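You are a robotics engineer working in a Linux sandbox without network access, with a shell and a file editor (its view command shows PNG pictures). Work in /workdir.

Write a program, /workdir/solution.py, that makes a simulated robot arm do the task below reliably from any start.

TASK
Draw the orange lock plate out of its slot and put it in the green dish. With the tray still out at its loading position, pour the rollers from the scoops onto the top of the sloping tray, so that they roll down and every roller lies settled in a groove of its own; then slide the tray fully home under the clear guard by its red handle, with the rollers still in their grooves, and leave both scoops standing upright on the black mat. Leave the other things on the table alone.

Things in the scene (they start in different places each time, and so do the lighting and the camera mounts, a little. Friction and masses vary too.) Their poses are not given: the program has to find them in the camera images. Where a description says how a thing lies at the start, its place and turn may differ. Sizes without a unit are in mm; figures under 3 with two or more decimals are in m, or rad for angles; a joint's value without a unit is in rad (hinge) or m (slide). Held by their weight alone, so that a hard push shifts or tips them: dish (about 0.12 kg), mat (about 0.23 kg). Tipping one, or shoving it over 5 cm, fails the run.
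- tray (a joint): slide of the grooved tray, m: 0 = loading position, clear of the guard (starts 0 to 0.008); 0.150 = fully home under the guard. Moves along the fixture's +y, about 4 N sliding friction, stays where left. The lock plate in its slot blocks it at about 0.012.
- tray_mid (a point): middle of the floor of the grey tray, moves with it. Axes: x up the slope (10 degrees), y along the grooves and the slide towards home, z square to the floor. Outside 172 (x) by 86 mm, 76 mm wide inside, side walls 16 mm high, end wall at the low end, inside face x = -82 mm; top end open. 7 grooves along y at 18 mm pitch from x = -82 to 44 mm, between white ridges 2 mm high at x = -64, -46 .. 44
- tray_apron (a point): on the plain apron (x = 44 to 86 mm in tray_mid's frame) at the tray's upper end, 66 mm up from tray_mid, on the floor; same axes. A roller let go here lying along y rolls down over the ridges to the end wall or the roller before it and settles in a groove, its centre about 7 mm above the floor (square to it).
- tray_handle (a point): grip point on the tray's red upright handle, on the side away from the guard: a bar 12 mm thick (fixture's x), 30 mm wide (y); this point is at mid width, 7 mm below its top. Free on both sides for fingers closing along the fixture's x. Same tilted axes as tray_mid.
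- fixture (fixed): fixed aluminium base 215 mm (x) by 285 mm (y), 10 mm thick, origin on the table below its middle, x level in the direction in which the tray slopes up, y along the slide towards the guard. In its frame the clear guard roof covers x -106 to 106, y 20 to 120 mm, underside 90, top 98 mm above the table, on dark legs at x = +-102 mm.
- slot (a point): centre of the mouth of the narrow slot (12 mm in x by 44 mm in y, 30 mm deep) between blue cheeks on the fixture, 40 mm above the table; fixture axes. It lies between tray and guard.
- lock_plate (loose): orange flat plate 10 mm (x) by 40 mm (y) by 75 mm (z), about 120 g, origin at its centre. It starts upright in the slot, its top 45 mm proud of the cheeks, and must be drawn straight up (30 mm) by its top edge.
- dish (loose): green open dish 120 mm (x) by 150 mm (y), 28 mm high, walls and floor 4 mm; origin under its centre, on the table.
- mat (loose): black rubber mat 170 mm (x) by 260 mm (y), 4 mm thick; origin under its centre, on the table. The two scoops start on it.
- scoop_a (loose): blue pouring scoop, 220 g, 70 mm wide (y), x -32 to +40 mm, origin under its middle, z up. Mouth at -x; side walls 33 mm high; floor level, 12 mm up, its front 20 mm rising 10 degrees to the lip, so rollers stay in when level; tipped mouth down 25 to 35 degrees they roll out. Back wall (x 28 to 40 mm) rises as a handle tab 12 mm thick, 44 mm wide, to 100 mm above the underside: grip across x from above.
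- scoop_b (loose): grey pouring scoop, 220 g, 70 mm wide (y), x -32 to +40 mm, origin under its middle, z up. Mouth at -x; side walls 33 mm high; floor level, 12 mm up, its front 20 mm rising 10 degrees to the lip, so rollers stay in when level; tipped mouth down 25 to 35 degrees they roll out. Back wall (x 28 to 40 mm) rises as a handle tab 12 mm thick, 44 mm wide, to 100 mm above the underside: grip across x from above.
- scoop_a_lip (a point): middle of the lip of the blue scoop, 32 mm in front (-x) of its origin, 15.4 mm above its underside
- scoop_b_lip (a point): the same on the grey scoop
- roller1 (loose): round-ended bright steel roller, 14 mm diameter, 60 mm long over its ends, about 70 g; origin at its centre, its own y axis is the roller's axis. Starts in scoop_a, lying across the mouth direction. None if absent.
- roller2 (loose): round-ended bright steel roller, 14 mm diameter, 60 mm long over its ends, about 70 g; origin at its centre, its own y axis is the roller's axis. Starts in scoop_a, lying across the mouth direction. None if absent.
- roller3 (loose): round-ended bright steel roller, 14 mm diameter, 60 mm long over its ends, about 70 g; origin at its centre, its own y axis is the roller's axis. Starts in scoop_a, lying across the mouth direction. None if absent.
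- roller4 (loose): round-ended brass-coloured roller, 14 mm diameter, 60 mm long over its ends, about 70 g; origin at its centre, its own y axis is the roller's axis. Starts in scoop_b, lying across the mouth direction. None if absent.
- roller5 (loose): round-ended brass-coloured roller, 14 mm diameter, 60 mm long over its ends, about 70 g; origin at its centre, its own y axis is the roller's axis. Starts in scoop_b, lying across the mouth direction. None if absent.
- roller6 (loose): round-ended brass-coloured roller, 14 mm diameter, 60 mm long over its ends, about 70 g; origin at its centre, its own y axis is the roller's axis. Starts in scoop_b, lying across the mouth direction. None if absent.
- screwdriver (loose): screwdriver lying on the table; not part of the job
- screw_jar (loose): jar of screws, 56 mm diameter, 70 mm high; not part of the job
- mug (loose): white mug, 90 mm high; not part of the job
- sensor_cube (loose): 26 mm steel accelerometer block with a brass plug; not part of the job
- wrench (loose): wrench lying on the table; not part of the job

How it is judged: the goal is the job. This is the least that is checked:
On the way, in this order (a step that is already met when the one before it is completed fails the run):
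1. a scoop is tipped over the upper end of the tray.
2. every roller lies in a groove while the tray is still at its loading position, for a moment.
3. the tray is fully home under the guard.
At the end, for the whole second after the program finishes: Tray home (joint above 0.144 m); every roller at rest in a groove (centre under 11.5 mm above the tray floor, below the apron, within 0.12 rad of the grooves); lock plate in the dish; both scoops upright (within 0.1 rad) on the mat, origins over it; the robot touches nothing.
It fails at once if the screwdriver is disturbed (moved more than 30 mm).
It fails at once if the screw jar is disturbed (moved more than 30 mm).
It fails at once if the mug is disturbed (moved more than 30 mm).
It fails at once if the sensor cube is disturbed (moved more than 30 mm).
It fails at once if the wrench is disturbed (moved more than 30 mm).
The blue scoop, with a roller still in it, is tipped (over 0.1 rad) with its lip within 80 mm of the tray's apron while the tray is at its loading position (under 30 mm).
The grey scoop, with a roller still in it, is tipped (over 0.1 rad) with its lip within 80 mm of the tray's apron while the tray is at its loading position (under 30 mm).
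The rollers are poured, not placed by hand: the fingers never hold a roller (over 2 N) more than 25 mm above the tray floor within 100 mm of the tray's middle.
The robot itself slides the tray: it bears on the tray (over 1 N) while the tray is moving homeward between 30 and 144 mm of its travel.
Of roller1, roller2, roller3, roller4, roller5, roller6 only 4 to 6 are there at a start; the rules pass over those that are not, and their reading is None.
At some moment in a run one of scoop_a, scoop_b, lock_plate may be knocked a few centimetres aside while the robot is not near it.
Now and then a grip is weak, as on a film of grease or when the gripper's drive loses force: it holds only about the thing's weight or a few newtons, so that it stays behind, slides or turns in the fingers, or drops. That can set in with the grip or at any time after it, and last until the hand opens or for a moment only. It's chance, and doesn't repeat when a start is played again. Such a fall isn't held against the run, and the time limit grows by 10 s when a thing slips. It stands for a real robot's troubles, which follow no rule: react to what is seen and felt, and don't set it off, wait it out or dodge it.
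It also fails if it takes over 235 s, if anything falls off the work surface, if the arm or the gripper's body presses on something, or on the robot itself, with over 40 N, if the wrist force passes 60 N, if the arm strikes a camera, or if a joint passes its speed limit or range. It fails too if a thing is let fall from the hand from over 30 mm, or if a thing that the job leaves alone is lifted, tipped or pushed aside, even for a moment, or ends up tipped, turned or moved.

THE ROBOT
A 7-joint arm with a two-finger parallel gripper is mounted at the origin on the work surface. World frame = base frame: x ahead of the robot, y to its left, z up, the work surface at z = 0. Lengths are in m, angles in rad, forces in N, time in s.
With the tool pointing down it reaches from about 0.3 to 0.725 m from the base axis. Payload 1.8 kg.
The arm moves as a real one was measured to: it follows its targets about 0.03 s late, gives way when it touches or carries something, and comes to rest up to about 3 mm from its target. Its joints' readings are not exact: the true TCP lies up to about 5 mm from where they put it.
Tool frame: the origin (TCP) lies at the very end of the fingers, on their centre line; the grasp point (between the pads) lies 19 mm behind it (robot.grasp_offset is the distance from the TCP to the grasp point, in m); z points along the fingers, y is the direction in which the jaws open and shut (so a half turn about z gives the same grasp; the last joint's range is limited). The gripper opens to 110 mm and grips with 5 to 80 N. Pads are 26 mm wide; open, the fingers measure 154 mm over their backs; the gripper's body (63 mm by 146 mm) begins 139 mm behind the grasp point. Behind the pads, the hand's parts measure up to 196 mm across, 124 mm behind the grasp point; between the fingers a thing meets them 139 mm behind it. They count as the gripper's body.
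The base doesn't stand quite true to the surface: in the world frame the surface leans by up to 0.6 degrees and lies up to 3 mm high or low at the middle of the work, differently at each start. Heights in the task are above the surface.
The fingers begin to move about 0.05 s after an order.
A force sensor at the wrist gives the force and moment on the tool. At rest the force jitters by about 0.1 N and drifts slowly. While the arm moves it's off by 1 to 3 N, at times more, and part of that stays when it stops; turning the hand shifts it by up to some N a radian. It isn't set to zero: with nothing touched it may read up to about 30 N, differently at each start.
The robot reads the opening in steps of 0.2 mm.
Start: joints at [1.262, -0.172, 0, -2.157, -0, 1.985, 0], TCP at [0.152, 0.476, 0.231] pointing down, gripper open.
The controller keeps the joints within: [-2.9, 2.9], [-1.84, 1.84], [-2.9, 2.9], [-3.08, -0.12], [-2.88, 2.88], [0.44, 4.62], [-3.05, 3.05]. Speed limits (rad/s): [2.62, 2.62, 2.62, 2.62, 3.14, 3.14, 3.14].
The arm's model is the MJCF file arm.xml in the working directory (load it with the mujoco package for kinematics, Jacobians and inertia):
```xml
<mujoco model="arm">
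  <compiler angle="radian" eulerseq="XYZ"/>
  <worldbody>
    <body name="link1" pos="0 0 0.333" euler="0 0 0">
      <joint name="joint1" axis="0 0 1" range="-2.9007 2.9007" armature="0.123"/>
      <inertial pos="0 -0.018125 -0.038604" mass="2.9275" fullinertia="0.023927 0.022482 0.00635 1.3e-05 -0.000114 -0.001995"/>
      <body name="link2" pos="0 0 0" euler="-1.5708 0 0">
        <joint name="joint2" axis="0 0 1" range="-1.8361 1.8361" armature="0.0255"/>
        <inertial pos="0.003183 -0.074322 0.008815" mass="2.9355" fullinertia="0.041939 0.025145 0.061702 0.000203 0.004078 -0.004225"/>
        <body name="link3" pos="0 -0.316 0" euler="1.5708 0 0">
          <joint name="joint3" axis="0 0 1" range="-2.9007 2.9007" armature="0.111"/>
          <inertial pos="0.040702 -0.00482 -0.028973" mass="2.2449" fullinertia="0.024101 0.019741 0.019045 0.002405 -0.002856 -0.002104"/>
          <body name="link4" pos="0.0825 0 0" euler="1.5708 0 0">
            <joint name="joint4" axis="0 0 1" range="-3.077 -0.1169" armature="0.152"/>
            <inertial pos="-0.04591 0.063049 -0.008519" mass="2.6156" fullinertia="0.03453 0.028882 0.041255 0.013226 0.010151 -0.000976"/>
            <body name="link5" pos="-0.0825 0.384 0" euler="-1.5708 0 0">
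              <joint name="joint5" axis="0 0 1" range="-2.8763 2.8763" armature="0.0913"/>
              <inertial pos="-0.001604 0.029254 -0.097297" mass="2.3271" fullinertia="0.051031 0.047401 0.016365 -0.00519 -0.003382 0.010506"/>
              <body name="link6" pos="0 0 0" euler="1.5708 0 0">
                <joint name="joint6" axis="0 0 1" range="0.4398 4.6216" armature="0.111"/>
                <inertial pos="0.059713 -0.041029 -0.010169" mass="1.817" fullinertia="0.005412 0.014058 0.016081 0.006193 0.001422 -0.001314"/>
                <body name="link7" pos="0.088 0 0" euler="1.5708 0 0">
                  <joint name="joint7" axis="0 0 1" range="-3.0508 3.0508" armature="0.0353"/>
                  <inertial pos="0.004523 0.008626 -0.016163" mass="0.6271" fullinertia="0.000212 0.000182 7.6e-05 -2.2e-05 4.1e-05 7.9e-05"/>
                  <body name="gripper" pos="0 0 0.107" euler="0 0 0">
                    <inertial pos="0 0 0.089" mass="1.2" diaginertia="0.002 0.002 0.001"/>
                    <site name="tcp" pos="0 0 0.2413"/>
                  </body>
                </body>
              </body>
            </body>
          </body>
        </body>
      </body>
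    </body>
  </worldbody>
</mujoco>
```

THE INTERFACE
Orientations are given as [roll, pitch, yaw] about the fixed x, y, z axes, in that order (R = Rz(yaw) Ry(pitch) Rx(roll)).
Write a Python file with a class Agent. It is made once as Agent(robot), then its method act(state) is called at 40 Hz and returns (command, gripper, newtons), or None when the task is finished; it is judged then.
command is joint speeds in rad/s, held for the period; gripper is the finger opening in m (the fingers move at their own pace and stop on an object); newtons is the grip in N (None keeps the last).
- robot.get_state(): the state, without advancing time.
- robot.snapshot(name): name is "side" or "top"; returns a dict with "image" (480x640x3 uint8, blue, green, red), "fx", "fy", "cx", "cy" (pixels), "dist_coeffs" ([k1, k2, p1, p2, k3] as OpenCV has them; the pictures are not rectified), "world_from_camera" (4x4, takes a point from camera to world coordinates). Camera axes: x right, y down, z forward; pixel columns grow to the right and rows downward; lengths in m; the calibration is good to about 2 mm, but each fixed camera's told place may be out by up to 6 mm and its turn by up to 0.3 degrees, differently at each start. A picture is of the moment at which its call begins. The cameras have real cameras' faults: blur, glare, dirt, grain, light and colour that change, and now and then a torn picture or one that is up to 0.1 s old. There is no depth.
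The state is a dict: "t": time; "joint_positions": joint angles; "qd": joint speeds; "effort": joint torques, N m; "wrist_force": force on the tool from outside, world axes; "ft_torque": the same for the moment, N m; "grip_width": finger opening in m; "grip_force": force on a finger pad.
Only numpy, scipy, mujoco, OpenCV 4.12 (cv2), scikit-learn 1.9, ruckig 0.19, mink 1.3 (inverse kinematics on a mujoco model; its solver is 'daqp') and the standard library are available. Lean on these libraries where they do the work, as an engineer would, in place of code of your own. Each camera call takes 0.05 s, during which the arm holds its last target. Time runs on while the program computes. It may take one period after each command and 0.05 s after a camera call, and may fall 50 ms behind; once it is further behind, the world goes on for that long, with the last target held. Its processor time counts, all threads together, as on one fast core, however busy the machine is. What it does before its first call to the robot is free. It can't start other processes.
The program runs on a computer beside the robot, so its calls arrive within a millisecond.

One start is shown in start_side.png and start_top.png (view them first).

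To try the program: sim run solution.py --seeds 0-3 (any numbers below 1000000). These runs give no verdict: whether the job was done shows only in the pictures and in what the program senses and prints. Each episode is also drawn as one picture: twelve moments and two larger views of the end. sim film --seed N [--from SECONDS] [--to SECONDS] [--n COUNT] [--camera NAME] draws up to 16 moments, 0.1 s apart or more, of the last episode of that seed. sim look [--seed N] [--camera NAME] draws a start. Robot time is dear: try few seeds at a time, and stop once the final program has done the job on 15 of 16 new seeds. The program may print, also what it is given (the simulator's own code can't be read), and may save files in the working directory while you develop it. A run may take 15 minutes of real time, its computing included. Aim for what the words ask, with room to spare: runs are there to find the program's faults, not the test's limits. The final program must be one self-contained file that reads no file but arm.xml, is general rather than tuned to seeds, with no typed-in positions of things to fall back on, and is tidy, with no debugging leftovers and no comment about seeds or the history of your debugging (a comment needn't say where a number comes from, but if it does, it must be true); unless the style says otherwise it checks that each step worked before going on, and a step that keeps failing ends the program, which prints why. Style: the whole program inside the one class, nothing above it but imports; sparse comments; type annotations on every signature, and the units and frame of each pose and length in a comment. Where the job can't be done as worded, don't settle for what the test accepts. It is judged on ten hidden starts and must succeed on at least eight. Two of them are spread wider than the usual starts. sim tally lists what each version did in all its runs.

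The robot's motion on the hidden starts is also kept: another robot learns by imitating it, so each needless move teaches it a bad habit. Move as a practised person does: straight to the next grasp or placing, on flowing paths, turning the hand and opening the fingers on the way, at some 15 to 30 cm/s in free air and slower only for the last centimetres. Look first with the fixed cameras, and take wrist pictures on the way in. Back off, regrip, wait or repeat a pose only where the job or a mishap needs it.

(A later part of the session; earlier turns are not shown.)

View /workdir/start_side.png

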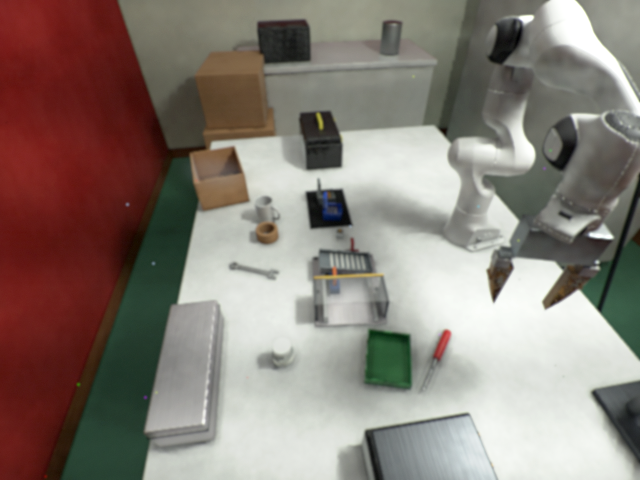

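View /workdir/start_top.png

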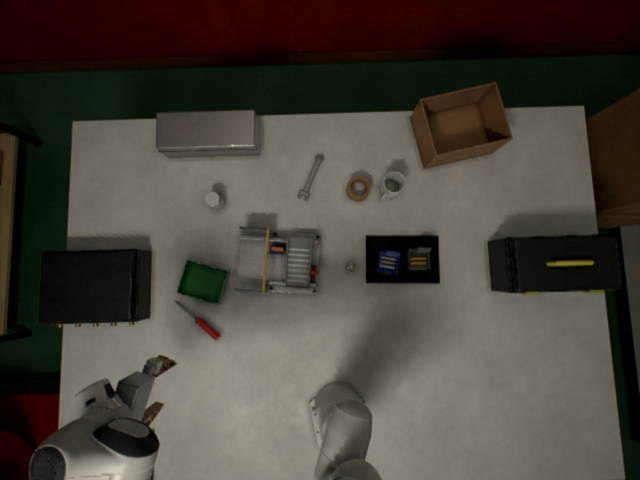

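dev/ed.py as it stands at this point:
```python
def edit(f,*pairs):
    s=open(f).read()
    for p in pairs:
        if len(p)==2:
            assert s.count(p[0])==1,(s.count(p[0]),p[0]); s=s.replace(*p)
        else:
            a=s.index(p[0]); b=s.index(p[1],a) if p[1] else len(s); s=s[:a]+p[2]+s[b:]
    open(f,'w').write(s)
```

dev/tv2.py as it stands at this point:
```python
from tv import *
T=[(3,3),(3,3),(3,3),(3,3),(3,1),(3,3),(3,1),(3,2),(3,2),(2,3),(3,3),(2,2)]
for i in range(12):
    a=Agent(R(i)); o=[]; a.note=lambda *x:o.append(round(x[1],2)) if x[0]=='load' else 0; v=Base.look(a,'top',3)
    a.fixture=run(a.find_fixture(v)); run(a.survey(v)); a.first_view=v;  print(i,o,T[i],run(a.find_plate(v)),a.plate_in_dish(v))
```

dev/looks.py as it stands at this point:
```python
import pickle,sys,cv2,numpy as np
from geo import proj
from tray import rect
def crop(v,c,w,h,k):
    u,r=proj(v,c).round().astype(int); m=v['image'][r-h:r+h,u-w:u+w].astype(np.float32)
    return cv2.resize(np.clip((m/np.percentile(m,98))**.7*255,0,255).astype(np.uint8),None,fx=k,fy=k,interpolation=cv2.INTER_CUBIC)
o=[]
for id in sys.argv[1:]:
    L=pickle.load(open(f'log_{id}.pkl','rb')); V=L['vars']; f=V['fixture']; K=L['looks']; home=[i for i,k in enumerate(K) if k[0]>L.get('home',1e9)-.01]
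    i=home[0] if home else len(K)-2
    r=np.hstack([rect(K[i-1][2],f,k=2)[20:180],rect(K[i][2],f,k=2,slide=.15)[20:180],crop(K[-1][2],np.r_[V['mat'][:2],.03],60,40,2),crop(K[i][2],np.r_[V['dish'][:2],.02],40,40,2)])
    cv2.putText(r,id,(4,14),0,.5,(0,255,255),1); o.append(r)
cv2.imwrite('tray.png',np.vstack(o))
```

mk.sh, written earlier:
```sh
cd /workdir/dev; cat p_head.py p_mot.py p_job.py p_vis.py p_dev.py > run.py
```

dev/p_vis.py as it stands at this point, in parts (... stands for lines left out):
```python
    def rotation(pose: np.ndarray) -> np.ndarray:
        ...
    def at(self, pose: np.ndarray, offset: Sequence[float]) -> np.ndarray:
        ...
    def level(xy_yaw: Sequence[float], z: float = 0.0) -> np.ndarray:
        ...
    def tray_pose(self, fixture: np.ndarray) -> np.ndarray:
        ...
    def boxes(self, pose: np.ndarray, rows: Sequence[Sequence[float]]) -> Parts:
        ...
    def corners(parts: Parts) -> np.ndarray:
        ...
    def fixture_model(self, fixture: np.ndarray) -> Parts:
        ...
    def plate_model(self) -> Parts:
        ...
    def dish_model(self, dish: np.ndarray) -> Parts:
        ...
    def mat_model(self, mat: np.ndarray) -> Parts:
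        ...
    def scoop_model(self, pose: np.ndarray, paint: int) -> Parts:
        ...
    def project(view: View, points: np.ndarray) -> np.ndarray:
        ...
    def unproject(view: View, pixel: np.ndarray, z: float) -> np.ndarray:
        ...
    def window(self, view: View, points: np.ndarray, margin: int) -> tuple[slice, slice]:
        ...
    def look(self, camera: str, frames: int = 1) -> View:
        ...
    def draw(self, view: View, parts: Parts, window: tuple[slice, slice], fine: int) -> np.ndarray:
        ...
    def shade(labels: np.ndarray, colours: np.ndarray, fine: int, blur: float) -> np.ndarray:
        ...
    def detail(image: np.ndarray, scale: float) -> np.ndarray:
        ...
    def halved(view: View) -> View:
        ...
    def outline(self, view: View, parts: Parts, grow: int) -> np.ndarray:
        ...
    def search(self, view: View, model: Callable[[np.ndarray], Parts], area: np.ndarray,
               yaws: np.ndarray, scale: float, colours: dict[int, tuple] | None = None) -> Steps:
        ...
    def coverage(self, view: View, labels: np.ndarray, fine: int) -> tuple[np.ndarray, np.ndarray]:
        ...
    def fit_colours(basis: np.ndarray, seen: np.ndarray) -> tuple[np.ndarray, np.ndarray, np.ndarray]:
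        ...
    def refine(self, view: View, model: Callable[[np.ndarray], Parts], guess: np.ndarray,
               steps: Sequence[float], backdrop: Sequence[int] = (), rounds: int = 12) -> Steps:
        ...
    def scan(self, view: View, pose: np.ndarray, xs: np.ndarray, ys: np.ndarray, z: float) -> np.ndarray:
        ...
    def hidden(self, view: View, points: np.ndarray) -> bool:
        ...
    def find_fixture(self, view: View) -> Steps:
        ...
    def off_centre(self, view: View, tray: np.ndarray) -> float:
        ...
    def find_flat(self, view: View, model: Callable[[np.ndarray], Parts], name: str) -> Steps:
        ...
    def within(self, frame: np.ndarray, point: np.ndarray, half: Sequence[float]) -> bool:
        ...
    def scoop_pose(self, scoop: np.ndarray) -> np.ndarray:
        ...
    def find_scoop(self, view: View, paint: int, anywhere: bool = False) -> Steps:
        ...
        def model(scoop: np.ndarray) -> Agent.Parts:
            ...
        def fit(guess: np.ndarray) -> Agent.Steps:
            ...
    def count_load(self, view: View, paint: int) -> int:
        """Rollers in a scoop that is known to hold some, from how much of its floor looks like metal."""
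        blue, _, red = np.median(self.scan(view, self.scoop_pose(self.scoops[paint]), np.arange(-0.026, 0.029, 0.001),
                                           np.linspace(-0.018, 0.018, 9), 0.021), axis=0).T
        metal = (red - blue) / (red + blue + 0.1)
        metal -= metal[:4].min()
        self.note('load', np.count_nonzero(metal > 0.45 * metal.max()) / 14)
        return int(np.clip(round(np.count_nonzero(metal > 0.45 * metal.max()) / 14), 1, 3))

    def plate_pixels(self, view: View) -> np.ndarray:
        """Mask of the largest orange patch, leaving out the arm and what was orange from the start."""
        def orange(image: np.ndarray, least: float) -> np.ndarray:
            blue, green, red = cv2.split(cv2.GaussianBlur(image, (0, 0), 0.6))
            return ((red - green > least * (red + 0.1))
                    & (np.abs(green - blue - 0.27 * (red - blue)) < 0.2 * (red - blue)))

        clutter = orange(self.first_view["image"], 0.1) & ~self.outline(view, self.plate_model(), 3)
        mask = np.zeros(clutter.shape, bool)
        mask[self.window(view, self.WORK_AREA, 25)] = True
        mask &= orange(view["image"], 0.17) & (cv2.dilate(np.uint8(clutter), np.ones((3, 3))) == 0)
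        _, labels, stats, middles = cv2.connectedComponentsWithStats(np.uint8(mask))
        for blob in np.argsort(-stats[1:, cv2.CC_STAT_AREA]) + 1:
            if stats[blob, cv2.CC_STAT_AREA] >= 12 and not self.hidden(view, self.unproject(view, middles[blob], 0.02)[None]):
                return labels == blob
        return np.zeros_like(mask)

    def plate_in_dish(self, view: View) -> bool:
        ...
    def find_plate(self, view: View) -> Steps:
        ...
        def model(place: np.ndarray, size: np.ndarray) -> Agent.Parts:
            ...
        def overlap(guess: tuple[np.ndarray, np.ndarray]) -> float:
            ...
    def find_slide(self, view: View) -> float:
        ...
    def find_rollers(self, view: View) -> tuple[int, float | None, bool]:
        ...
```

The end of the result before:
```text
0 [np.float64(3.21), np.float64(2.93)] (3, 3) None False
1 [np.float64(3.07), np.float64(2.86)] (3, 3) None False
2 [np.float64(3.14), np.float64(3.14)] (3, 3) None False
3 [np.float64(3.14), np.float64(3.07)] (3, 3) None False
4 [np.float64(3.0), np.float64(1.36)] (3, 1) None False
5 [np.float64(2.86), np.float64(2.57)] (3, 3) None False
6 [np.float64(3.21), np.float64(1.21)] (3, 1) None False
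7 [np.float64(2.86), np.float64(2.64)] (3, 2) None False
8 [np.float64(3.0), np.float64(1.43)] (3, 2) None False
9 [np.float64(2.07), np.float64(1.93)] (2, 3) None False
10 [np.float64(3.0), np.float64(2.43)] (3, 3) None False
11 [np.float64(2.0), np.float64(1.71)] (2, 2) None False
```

```bash
cd /workdir/dev; python - <<'E'
from ed import edit
edit('p_vis.py',
('"""Rollers in a scoop that is known to hold some, from how much of its floor looks like metal."""','"""Rollers in a scoop that is known to hold some: bright lines that are not of the scoop\'s colour."""'),
("        self.note('load'","    def plate_pixels",'''        peaks, _ = find_peaks(red, prominence=0.04 * np.ptp(red), distance=10)
        self.note('load', np.count_nonzero(metal[peaks] > 0.4 * metal.max()))
        return int(np.clip(np.count_nonzero(metal[peaks] > 0.4 * metal.max()), 1, 3))

'''),("np.arange(-0.026, 0.029, 0.001)","np.arange(-0.026, 0.031, 0.001)"))
E
sh mk.sh; OMP_NUM_THREADS=1 python tv2.py | sed 's/np.int64//g'
cd ..;  time sim run dev/run.py --seeds 12-19 > dev/out.txt; grep -v -e flat -e printed -e drawn -e ' grip ' -e ' sp ' -e ' load ' dev/out.txt
```

```text
0 [(3), (3)] (3, 3) None False
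1 [(3), (3)] (3, 3) None False
2 [(3), (3)] (3, 3) None False
3 [(3), (3)] (3, 3) None False
4 [(3), (1)] (3, 1) None False
5 [(3), (3)] (3, 3) None False
6 [(3), (1)] (3, 1) None False
7 [(3), (2)] (3, 2) None False
8 [(3), (0)] (3, 2) None False
9 [(2), (2)] (2, 3) None False
10 [(3), (3)] (3, 3) None False
11 [(2), (2)] (2, 2) None False
seed 12: ran (85.04 s, 3.17 s of it while the program computed)
  peaks (forces smoothed over 0.04 s; joint_speed as a share of its limit): {'wrist_N': 10.82, 'joint_speed': 0.51}
    id 4421669
    0.00 fixture [ 0.574   0.0679 -0.134   0.0047] 0.5583959541397725 0.5872233510017395
    1.30 scoop 14 (([ 0.4621, -0.3171,  0.0657]), (0.5043479892311844)) 0.660423994064331
    1.48 scoop 4 (([ 0.4628, -0.4272, -0.195 ]), (0.42522596809507607)) 0.5482162237167358
    1.68 scoop 4 (([ 0.4746, -0.3208,  1.5583]), (0.12151384000164633)) 0.48487770557403564
    1.95 scoop 4 (([ 0.4651, -0.4253, -0.6777]), (0.05831511584159588)) 0.3828088045120239
    2.10 scoop 4 (([ 0.4733, -0.4303,  2.959 ]), (0.33048348737745437)) 0.4763333201408386
    2.10 loads {14: 3, 4: 1}
    4.12 bias [-0.0024  0.0003  0.    ]
    7.75 dish True [ 0.001  -0.0001 -0.0025  0.0001 -0.0022  0.0001]
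    7.95 refit 14 [ 0.4621 -0.3171  0.0645] 0.5118779191840923 7.857357592254819e-05
    7.97 refit 4 [ 0.4627 -0.4274 -0.1975] 0.4251330623043812 0.0002446270410772158
    12.53 WEAK 38.541555404663086 0.010065000000000001
    16.27 apron True [0.0006 0.0001 0.0034]
    19.93 refit 4 [ 0.4627 -0.4273 -0.1956] 0.4297389721651681 0.00012712629712182443
    22.82 mat True [ 0.0009  0.0006  0.0029  0.0002 -0.0013 -0.0001]
    29.07 apron True [ 0.0029 -0.0001  0.0157]
    29.10 wall [ 0.2021 -0.2971  2.9278] [0.0173 0.4205 0.0215] -1.0
    30.55 apron True [-0.0003 -0.004   0.0002]
    37.38 mat True [ 0.0008  0.0001  0.0006 -0.0003 -0.001   0.0002]
    37.50 peaks [-75.  -61.5 -47.5 -33.5 -19.5  -3.    9.5  26.5  44. ] 0.5566569
    37.50 rollers 6 4 -0.075 False False
    42.15 spread True -0.042004878367086135
    44.75 peaks [-75.  -58.  -39.5 -21.5  -4.   14.5  27.5  44. ] 0.60720205
    44.75 rollers 6 4 None False False
    47.20 home True 0.14717954117915935 0.14602379742546762
    47.33 orange px 29 [-0.0001  0.0143]
    49.11 refit 14 [ 0.435  -0.3102  0.2461] 0.05354633068294723 0.007677589868599831
    49.11 scoop 14 (([ 0.449, -0.316,  0.23 ]), (0.048101746949391955)) 0.21814647316932678
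    49.11 scoop 14 (([ 0.4557, -0.3209,  1.6596]), (0.04203237311355268)) 0.23571844398975372
    49.11 scoop 14 (([ 0.568 , -0.2392, -1.6215]), (0.13150900193801796)) 0.20215915143489838
    49.11 scoop 14 (([ 0.4809, -0.302 ,  3.112 ]), (0.10071060643124707)) 0.23610959947109222
    50.88 scoop 14 (([ 0.4389, -0.3131,  0.3967]), (0.04948723474705341)) 0.21370384097099304
    50.88 scoop 14 (([ 0.7242, -0.2059,  0.0899]), (0.2071882637167516)) 0.5452460050582886
    50.88 scoop 14 (([ 0.4574, -0.3205,  1.5769]), (0.04789692503153642)) 0.22028352320194244
    50.88 scoop 14 (([ 0.7355, -0.2021,  1.5621]), (0.359674090383061)) 0.5681334137916565
    50.88 scoop 14 (([ 0.2868, -0.3315, -1.5912]), (0.049848035840461935)) 0.20182590186595917
    50.88 scoop 14 (([ 0.7416, -0.2015, -1.7084]), (0.23750810688939084)) 0.5508005023002625
    50.88 scoop 14 (([ 0.4809, -0.3033,  3.096 ]), (0.09131779973041065)) 0.2221284955739975
    50.88 scoop 14 (([ 0.743 , -0.1963,  3.0318]), (0.29242175752789)) 0.5727248787879944
    Scoop: the fingers missed it.
    59.55 refit 14 [ 0.736  -0.2026  1.5622] 0.373744877593569 0.0006963317845223716
    Scoop: the fingers missed it.
    66.38 refit 14 [ 0.736  -0.2021  1.5606] 0.37831246066574975 0.0004476524415142942
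    Scoop: the fingers missed it.
    73.20 refit 14 [ 0.7359 -0.2026  1.5614] 0.3787564017421692 0.0006925470882436844
    Scoop: the fingers missed it.
    80.03 refit 14 [ 0.7365 -0.202   1.5533] 0.3667841754575517 0.001059220690625197
    Scoop: the fingers missed it.
    Stopped: Scoop: the fingers missed it, and trying again does not help.
seed 13: ran (46.99 s, 1.34 s of it while the program computed)
  peaks (forces smoothed over 0.04 s; joint_speed as a share of its limit): {'wrist_N': 10.88, 'joint_speed': 0.45}
    id 4721597
    0.00 fixture [ 0.5331  0.1746 -0.0939  0.0002] 0.5017084428330911 0.5310918688774109
    1.73 scoop 14 (([ 0.5134, -0.2199, -0.099 ]), (0.5928066263341878)) 0.7580263614654541
    1.93 scoop 4 (([ 0.4732, -0.1058,  0.1043]), (0.48755125827305235)) 0.6902418732643127
    1.93 loads {14: 3, 4: 1}
    4.40 bias [-0.0053  0.0005  0.    ]
    7.45 dish True [ 0.0009 -0.0007  0.0013 -0.0015 -0.0019  0.0002]
    7.65 refit 14 [ 0.5134 -0.2199 -0.1003] 0.5923417229496704 3.873606843450266e-05
    7.67 refit 4 [ 0.4733 -0.1058  0.1022] 0.5044965337640128 0.0001282927715324439
    11.85 WEAK 33.460169434547424 0.010248
    14.78 apron True [ 0.0011 -0.0001  0.0054]
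    18.45 refit 14 [ 0.5134 -0.22   -0.1008] 0.5079835418647305 0.00011461437725110295
    20.90 mat True [ 0.001   0.0009  0.0045  0.0009 -0.0024  0.0006]
    27.15 apron True [ 0.0004 -0.0002  0.0018]
    33.65 mat True [ 0.0011  0.0006  0.0013  0.0004 -0.0018  0.0003]
    33.77 peaks [-75.  -59.5 -44.5 -31.   -8.5   9.   27.5  45. ] 0.32527226
    33.77 rollers 4 4 -0.075 False False
    37.98 spread True -0.04540430718781509
    40.60 peaks [-75.  -57.5 -39.5 -21.   -7.5   9.   27.   45. ] 0.38388622
    40.60 rollers 4 4 None False False
    43.17 home True 0.15038953954712067 0.14847143306291136
    43.30 orange px 18 [0.0032 0.0148]
    44.80 refit 14 [ 0.4969 -0.2338  0.0203] 0.05427093871034527 0.004543316025856337
    44.80 scoop 14 (([ 0.511 , -0.1747,  0.0862]), (0.39659240864581957)) 0.6927595734596252
    44.80 scoop 14 (([ 0.5175, -0.1838,  1.7114]), (0.24068827215888)) 0.6942727565765381
    44.80 scoop 14 (([ 0.5104, -0.1705, -0.9222]), (0.08394621639544919)) 0.5713508725166321
    44.80 scoop 14 (([ 0.5225, -0.1795,  3.2682]), (0.2786550658920194)) 0.6880326867103577
    44.80 refit 4 [ 0.5002 -0.1063  0.1947] 0.2279051053470731 0.007693973863345744
    Done.
seed 14: ran (49.24 s, 0.82 s of it while the program computed)
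  peaks (forces smoothed over 0.04 s; joint_speed as a share of its limit): {'wrist_N': 10.81, 'joint_speed': 0.47}
    id 4561198
    0.00 fixture [0.6268 0.145  0.1473 0.0069] 0.5482094799488844 0.5894256234169006
    1.71 scoop 14 (([ 0.5347, -0.2135, -0.0787]), (0.6203670405850193)) 0.6758791208267212
    2.03 scoop 4 (([ 0.542 , -0.3376,  0.0076]), (0.5186396466201251)) 0.6154584288597107
    2.03 loads {14: 2, 4: 2}
    4.28 bias [-0.0009 -0.0001  0.    ]
    7.63 dish True [ 0.0008 -0.0004 -0.0021 -0.0003 -0.0016  0.    ]
    7.83 refit 14 [ 0.5346 -0.2135 -0.0789] 0.6201706404046595 0.00010752279802730254
    7.86 refit 4 [ 0.5419 -0.3375  0.0078] 0.5139426849466644 0.00013098697529552136
    15.86 apron True [-0.     -0.0004  0.0014]
    19.48 refit 4 [ 0.5421 -0.3375  0.0082] 0.49778413439271096 5.515437141091172e-05
    22.51 mat True [ 0.0006  0.0007 -0.0001  0.0007 -0.0012  0.0011]
    27.06 WEAK 27.224635183811188 0.010614
    29.21 apron True [ 0.0007 -0.0008  0.004 ]
    36.06 mat True [ 0.0009  0.0006  0.0034  0.0005 -0.0013  0.0013]
    36.18 peaks [-74.  -57.  -42.5 -27.5  -9.    8.5  26.   44. ] 0.4504816
    36.18 rollers 4 4 -0.05699999999999998 False False
    40.71 spread True -0.02742775487671803
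    43.33 peaks [-74.5 -56.  -39.  -20.5  -9.    8.5  26.   44.5] 0.419811
    43.33 rollers 4 4 None False False
    46.04 home True 0.14554082596600965 0.144217183060348
    46.17 orange px 275 [-0.0417  0.0306]
    47.67 refit 14 [ 0.5259 -0.2171 -0.0462] 0.5853801709618065 0.002011274994130674
    47.67 refit 4 [ 0.5202 -0.3386 -0.046 ] 0.48814160406344576 0.0030728238810210514
    Done.
seed 15: ran (52.09 s, 0.97 s of it while the program computed)
  peaks (forces smoothed over 0.04 s; joint_speed as a share of its limit): {'wrist_N': 10.79, 'joint_speed': 0.48}
    id 4358547
    0.00 fixture [ 0.498   0.1376 -0.1812  0.0066] 0.5761166690396675 0.5724300146102905
    1.93 scoop 14 (([ 0.4739, -0.2934, -0.0956]), (0.5714920840394668)) 0.6578270196914673
    2.33 scoop 4 (([ 0.5116, -0.4101,  0.0637]), (0.5351760225345574)) 0.5364009737968445
    2.33 loads {14: 3, 4: 1}
    4.15 bias [-0.001   0.0002  0.    ]
    7.17 dish True [ 0.0006 -0.0005  0.0028 -0.0008 -0.0011  0.0001]
    7.43 refit 14 [ 0.4739 -0.2933 -0.0961] 0.5732388131186383 4.0887992919523386e-05
    7.43 refit 4 [ 0.5115 -0.4101  0.0645] 0.5366811524904905 3.853829405725549e-05
    15.56 apron True [ 0.0008 -0.0002  0.0041]
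    19.21 refit 4 [ 0.5116 -0.4102  0.0633] 0.5311975418198751 7.782755942994773e-05
    22.26 mat True [ 0.001   0.0008  0.      0.0006 -0.0012  0.0001]
    28.98 apron True [ 0.0012 -0.0001  0.0043]
    35.88 mat True [ 0.0006  0.0007  0.0002  0.001  -0.0005 -0.0002]
    36.01 peaks [-75.  -61.  -47.  -32.5 -18.5  -8.    9.   27.   44.5] 0.55563855
    36.01 rollers 5 4 -0.075 False False
    40.86 spread True -0.044314484008906384
    43.48 peaks [-74.5 -57.  -38.5 -20.5  -2.5  10.   27.   45. ] 0.5486454
    43.48 rollers 5 4 None False False
    45.91 home True 0.14503089183521514 0.14392554399452614
    46.03 orange px 264 [ 0.0531 -0.0333]
    48.23 orange px 263 [ 0.0529 -0.0334]
    50.55 refit 14 [ 0.4624 -0.3017 -0.0158] 0.5849846108199325 0.003981016501172154
    50.55 refit 4 [ 0.5216 -0.4079 -0.0164] 0.46165744415105214 0.004420219679635
    Done.
seed 16: ran (49.0 s, 1.25 s of it while the program computed)
  peaks (forces smoothed over 0.04 s; joint_speed as a share of its limit): {'wrist_N': 10.74, 'joint_speed': 0.43}
    id 4434582
    0.00 fixture [ 0.5288 -0.0441 -0.0633  0.0069] 0.5650431524177116 0.5577304363250732
    1.65 scoop 14 (([ 0.4532, -0.4533,  0.2111]), (0.43368473717076916)) 0.5621395111083984
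    1.93 scoop 14 (([ 0.4571, -0.464 ,  1.7754]), (0.20752971945656662)) 0.46937352418899536
    2.20 scoop 14 (([ 0.4571, -0.4515, -1.3764]), (0.12287550253184798)) 0.4029645025730133
    2.40 scoop 14 (([ 0.4611, -0.4534,  3.3429]), (0.36713086830772124)) 0.51157146692276
    2.65 scoop 4 (([ 0.4395, -0.3378, -0.1252]), (0.5561503640862404)) 0.55974280834198
    2.65 loads {14: 3, 4: 1}
    4.42 bias [ 0.0003 -0.      0.    ]
    5.47 WEAK 22.082964777946472 0.008601000000000001
    7.50 dish True [ 0.0005 -0.0008  0.002  -0.0012 -0.0009  0.0001]
    7.80 refit 14 [ 0.4529 -0.4516  0.2162] 0.4269351490615474 0.0017299459637665554
    8.19 scoop 14 (([ 0.4531, -0.4526,  0.2105]), (0.43034938167907333)) 0.5592867136001587
    8.43 scoop 14 (([ 0.4571, -0.4641,  1.7783]), (0.20479013599478102)) 0.47275808453559875
    8.70 scoop 14 (([ 0.4571, -0.4514, -1.374 ]), (0.11854647983355382)) 0.4015142321586609
    8.70 scoop 14 (([ 0.461 , -0.452 ,  3.3377]), (0.36209907754684767)) 0.5088131427764893
    8.70 refit 4 [ 0.4395 -0.3379 -0.1248] 0.549124227948478 7.929437779509691e-05
    16.07 apron True [ 0.0001 -0.0001  0.0002]
    19.75 refit 14 [ 0.4529 -0.4516  0.2164] 0.4438389795644795 0.0010626610311986503
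    22.32 mat True [ 0.0008  0.0003  0.0019 -0.0001 -0.0011 -0.    ]
    28.25 apron True [ 0.0026 -0.0008  0.015 ]
    28.27 wall [ 0.0541 -0.1856  2.9114] [0.0608 0.3476 0.0065] -1.0
    29.73 apron True [-0.0004 -0.0041 -0.0004]
    36.12 mat True [ 0.0009  0.0004  0.0025  0.0001 -0.001  -0.    ]
    36.25 peaks [-75.  -61.  -47.5 -33.  -19.   -2.    9.5  27.5  44.5] 0.39198267
    36.25 rollers 6 4 -0.075 False False
    40.40 spread True -0.042604366537976654
    43.02 peaks [-75.  -57.  -40.5 -21.   -2.   15.   28.   45. ] 0.39430606
    43.02 rollers 6 4 None False False
    45.80 home True 0.14500872842424198 0.1444306375283388
    45.92 orange px 52 [0.0029 0.0074]
    47.42 refit 14 [ 0.4645 -0.452   0.0313] 0.5250815629058401 0.0002844014419497625
    47.42 refit 4 [ 0.4602 -0.3311  0.0395] 0.4547246064711361 0.000738390003227328
    Done.
seed 17: ran (54.46 s, 1.23 s of it while the program computed)
  peaks (forces smoothed over 0.04 s; joint_speed as a share of its limit): {'wrist_N': 11.44, 'joint_speed': 0.46}
    id 4659504
    0.00 fixture [ 0.4632  0.0478 -0.0538  0.0035] 0.5816472036397156 0.6881451606750488
    1.76 scoop 14 (([ 0.5282, -0.3352, -0.1298]), (0.6737580772316039)) 0.7916194200515747
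    1.93 scoop 4 (([ 0.5348, -0.2282,  0.1778]), (0.6601137645594388)) 0.7901031374931335
    1.93 loads {14: 2, 4: 3}
    4.31 bias [ 0.0018 -0.0001  0.    ]
    7.36 dish True [ 0.0009 -0.      0.0022  0.0012 -0.0012 -0.0003]
    7.56 refit 14 [ 0.5281 -0.3352 -0.1297] 0.6762143491118197 9.071817742431556e-05
    7.58 refit 4 [ 0.5347 -0.2282  0.1781] 0.6652656227542278 0.00010499276796829004
    14.66 apron True [ 0.0006 -0.0003  0.0023]
    18.31 refit 14 [ 0.5279 -0.3356 -0.1253] 0.6120038520641212 0.0005055945375615863
    20.68 mat True [ 0.0006  0.0005  0.0004  0.0007 -0.0007  0.0002]
    26.81 apron True [ 0.0007 -0.0003  0.003 ]
    33.21 mat True [ 0.0007  0.0007 -0.0001  0.001  -0.0008  0.0002]
    33.33 peaks [-75.5 -61.5 -48.  -33.  -18.5  -7.    9.5  27.   45. ] 0.4303887
    33.33 rollers 5 5 -0.0755 False False
    37.83 spread True -0.04287170812014827
    40.45 peaks [-74.5 -57.5 -40.  -21.   -3.   10.   27.   45. ] 0.42476594
    40.45 rollers 5 5 None False False
    43.00 home True 0.1479398187079432 0.14716518452087807
    43.12 orange px 32 [-0.0034  0.0098]
    44.62 refit 14 [ 0.5287 -0.3347  0.0092] 0.5699747669797732 0.001848972387108424
    44.62 refit 4 [ 0.5324 -0.2122  0.1133] -0.027985434505463314 0.006365061569469378
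    44.62 scoop 4 (([ 0.4586, -0.2091,  0.1234]), (0.5123200735268292)) 0.5723928809165955
    45.83 refit 4 [ 0.4584 -0.2088  0.1175] 0.5472796775875293 0.00043968077866674953
    51.80 mat True [ 0.0001 -0.0002  0.     -0.0006 -0.0001  0.0002]
    Done.
seed 18: ran (48.51 s, 1.03 s of it while the program computed)
  peaks (forces smoothed over 0.04 s; joint_speed as a share of its limit): {'wrist_N': 11.54, 'joint_speed': 0.48}
    id 4410011
    0.00 fixture [ 0.4967  0.2137 -0.1702  0.0095] 0.6185572922671593 0.6123014092445374
    2.00 scoop 14 (([ 0.5758, -0.2961, -0.1045]), (0.6773266639117802)) 0.8142759203910828
    2.15 scoop 4 (([ 0.5719, -0.1827,  0.221 ]), (0.6961625947847244)) 0.8106247782707214
    2.15 loads {14: 2, 4: 3}
    4.15 bias [-0.0015  0.0003  0.    ]
    7.35 dish True [ 0.0008 -0.0003 -0.0007 -0.0003 -0.0014  0.0001]
    7.55 refit 14 [ 0.5757 -0.2961 -0.1023] 0.6737844593695027 9.19048252650668e-05
    7.70 refit 4 [ 0.5707 -0.1868  0.1897] 0.6716885873872376 0.004424543608683934
    15.62 apron True [ 0.0005 -0.0002  0.0013]
    19.25 refit 14 [ 0.5757 -0.2961 -0.1007] 0.6750029821675996 0.00015932012428815834
    22.07 mat True [ 0.0006  0.001   0.0001  0.0011 -0.0009  0.0003]
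    28.73 apron True [ 0.0005 -0.0001  0.0013]
    35.52 mat True [ 0.0006  0.0008 -0.      0.001  -0.0007 -0.0002]
    35.65 peaks [-76.5 -63.  -49.  -34.5 -21.5  -6.    9.   26.5  44.5] 0.56610227
    35.65 rollers 6 5 -0.0765 False False
    40.35 spread True -0.042087837013806806
    42.95 peaks [-76.5 -58.  -40.5 -22.   -4.5  11.   26.5  45. ] 0.53594065
    42.95 rollers 5 5 None False False
    45.30 home True 0.14148707492952337 0.14059289476606499
    45.42 orange px 30 [-0.002   0.0133]
    46.92 refit 14 [ 0.5715 -0.3005  0.0375] 0.6606287087715629 0.002813359935351445
    46.92 refit 4 [ 0.5661 -0.1802  0.0427] 0.6217322086215479 0.0032813845789638877
    Done.
seed 19: ran (47.58 s, 1.06 s of it while the program computed)
  peaks (forces smoothed over 0.04 s; joint_speed as a share of its limit): {'wrist_N': 10.65, 'joint_speed': 0.48}
    id 4572225
    0.00 fixture [ 0.4944  0.113  -0.1719  0.0056] 0.5393577241586593 0.587101399898529
    2.07 scoop 14 (([ 0.5645, -0.3218, -0.2082]), (0.49141592316164295)) 0.5201232433319092
    2.37 scoop 4 (([ 0.5872, -0.208 ,  0.0959]), (0.5741784396355806)) 0.592077910900116
    2.37 loads {14: 2, 4: 1}
    4.69 bias [-0.0049  0.0009  0.    ]
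    7.94 dish True [ 0.0009 -0.0006  0.0019 -0.0011 -0.0018  0.0001]
    8.14 refit 14 [ 0.5645 -0.3217 -0.2096] 0.48824721759153344 9.757099285960386e-05
    8.17 refit 4 [ 0.5871 -0.208   0.0951] 0.5809239666891637 5.018225614794757e-05
    15.77 apron True [ 0.0004 -0.0001  0.0017]
    19.42 refit 14 [ 0.5645 -0.3218 -0.209 ] 0.49790599990948936 5.122769009353195e-05
    21.94 mat True [ 0.0006  0.0008  0.0004  0.0011 -0.0007  0.0002]
    28.24 apron True [ 0.0006 -0.0002  0.0024]
    34.77 mat True [ 0.0005  0.0007  0.0003  0.0011 -0.0004 -0.0002]
    34.89 peaks [-74.5 -61.5 -47.  -33.  -18.5  -7.    9.   26.5  44.5] 0.449835
    34.89 rollers 5 3 -0.0745 False False
    39.34 spread True -0.04542072128038812
    41.97 peaks [-75.  -57.5 -39.5 -21.   -4.    9.5  27.5  45. ] 0.554755
    41.97 rollers 5 3 None False False
    44.42 home True 0.14747187764365985 0.14603451981038035
    44.54 orange px 264 [-0.0369 -0.0117]
    46.04 refit 14 [ 0.5911 -0.3235  0.0004] 0.49606882427661436 0.0037277029595247555
    46.04 refit 4 [ 0.5913 -0.2046 -0.0057] 0.46774562508228856 0.0026547416861697802
    Done.
8 run

real	4m58.003s
user	0m0.029s
sys	0m0.015s
```

```bash
cd /workdir/dev; python looks.py 4421669 4721597 4561198 4358547 4434582 4659504 4410011 4572225; cd ..; sim film --seed 12 --from 43 --to 58 --n 12 --camera top
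```

View /workdir/dev/tray.png

```bash
cd /workdir; ls -t pics | head -12; cp pics/$(ls -t pics | grep 'film.*_12.png' | head -1) dev/f.png
```

View /workdir/dev/f.png

```text
picture: /workdir/pics/part_1_12.png
```

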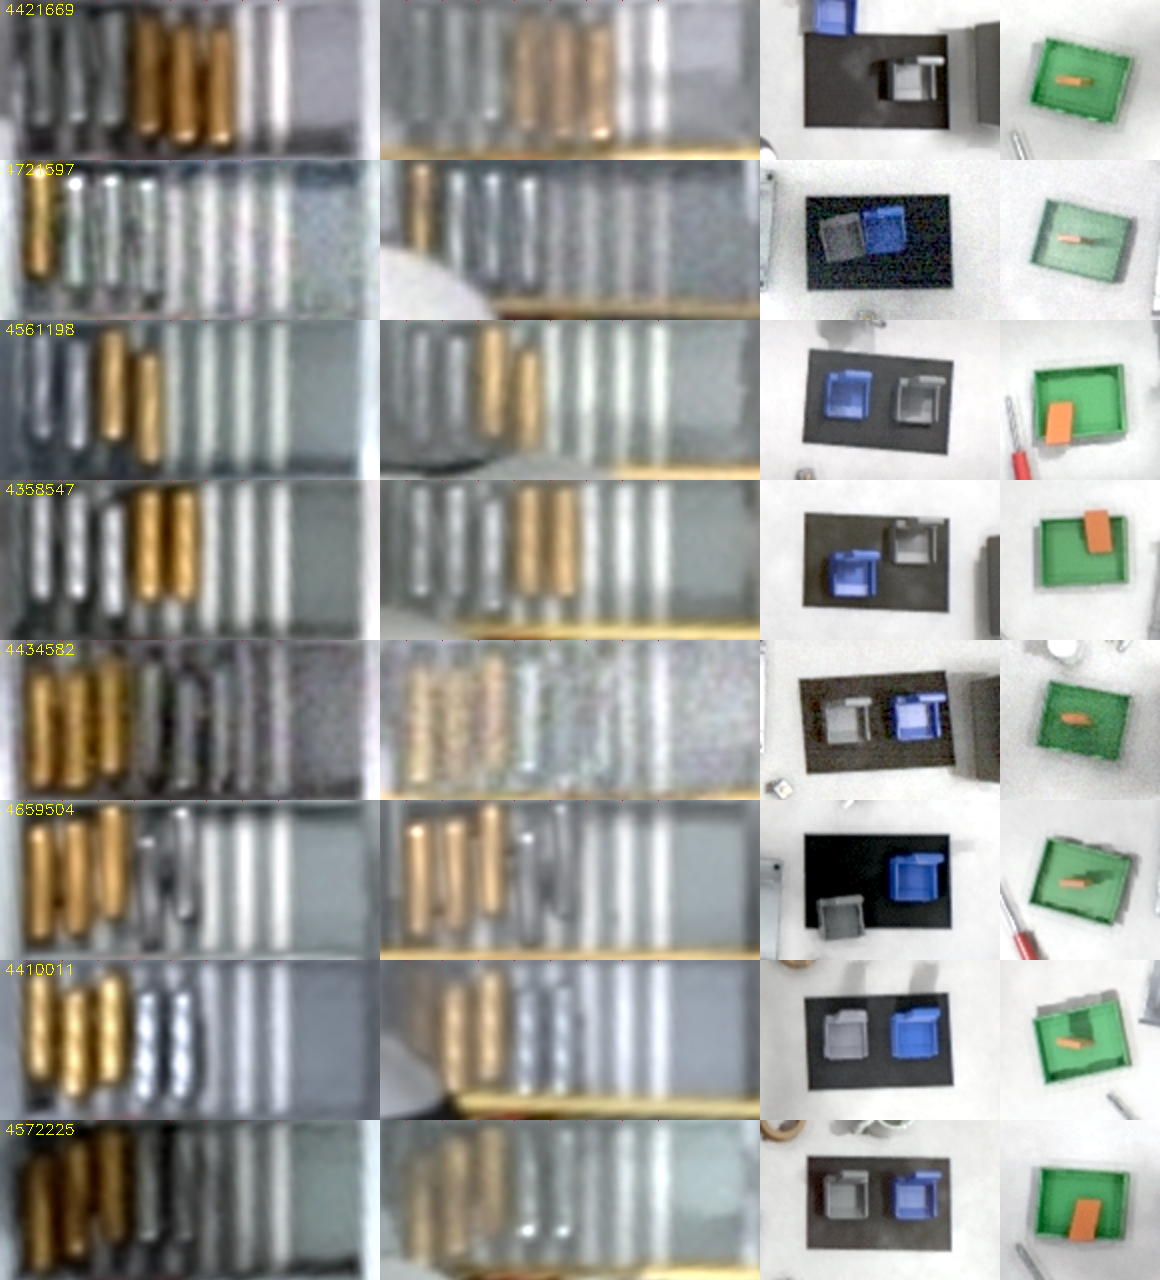

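```text
part_1_12.png
film_37_19.png
film_37_18.png
film_37_17.png
film_37_16.png
film_37_15.png
film_37_14.png
film_37_13.png
film_37_12.png
film_29_11.png
film_29_10.png
film_29_9.png
```

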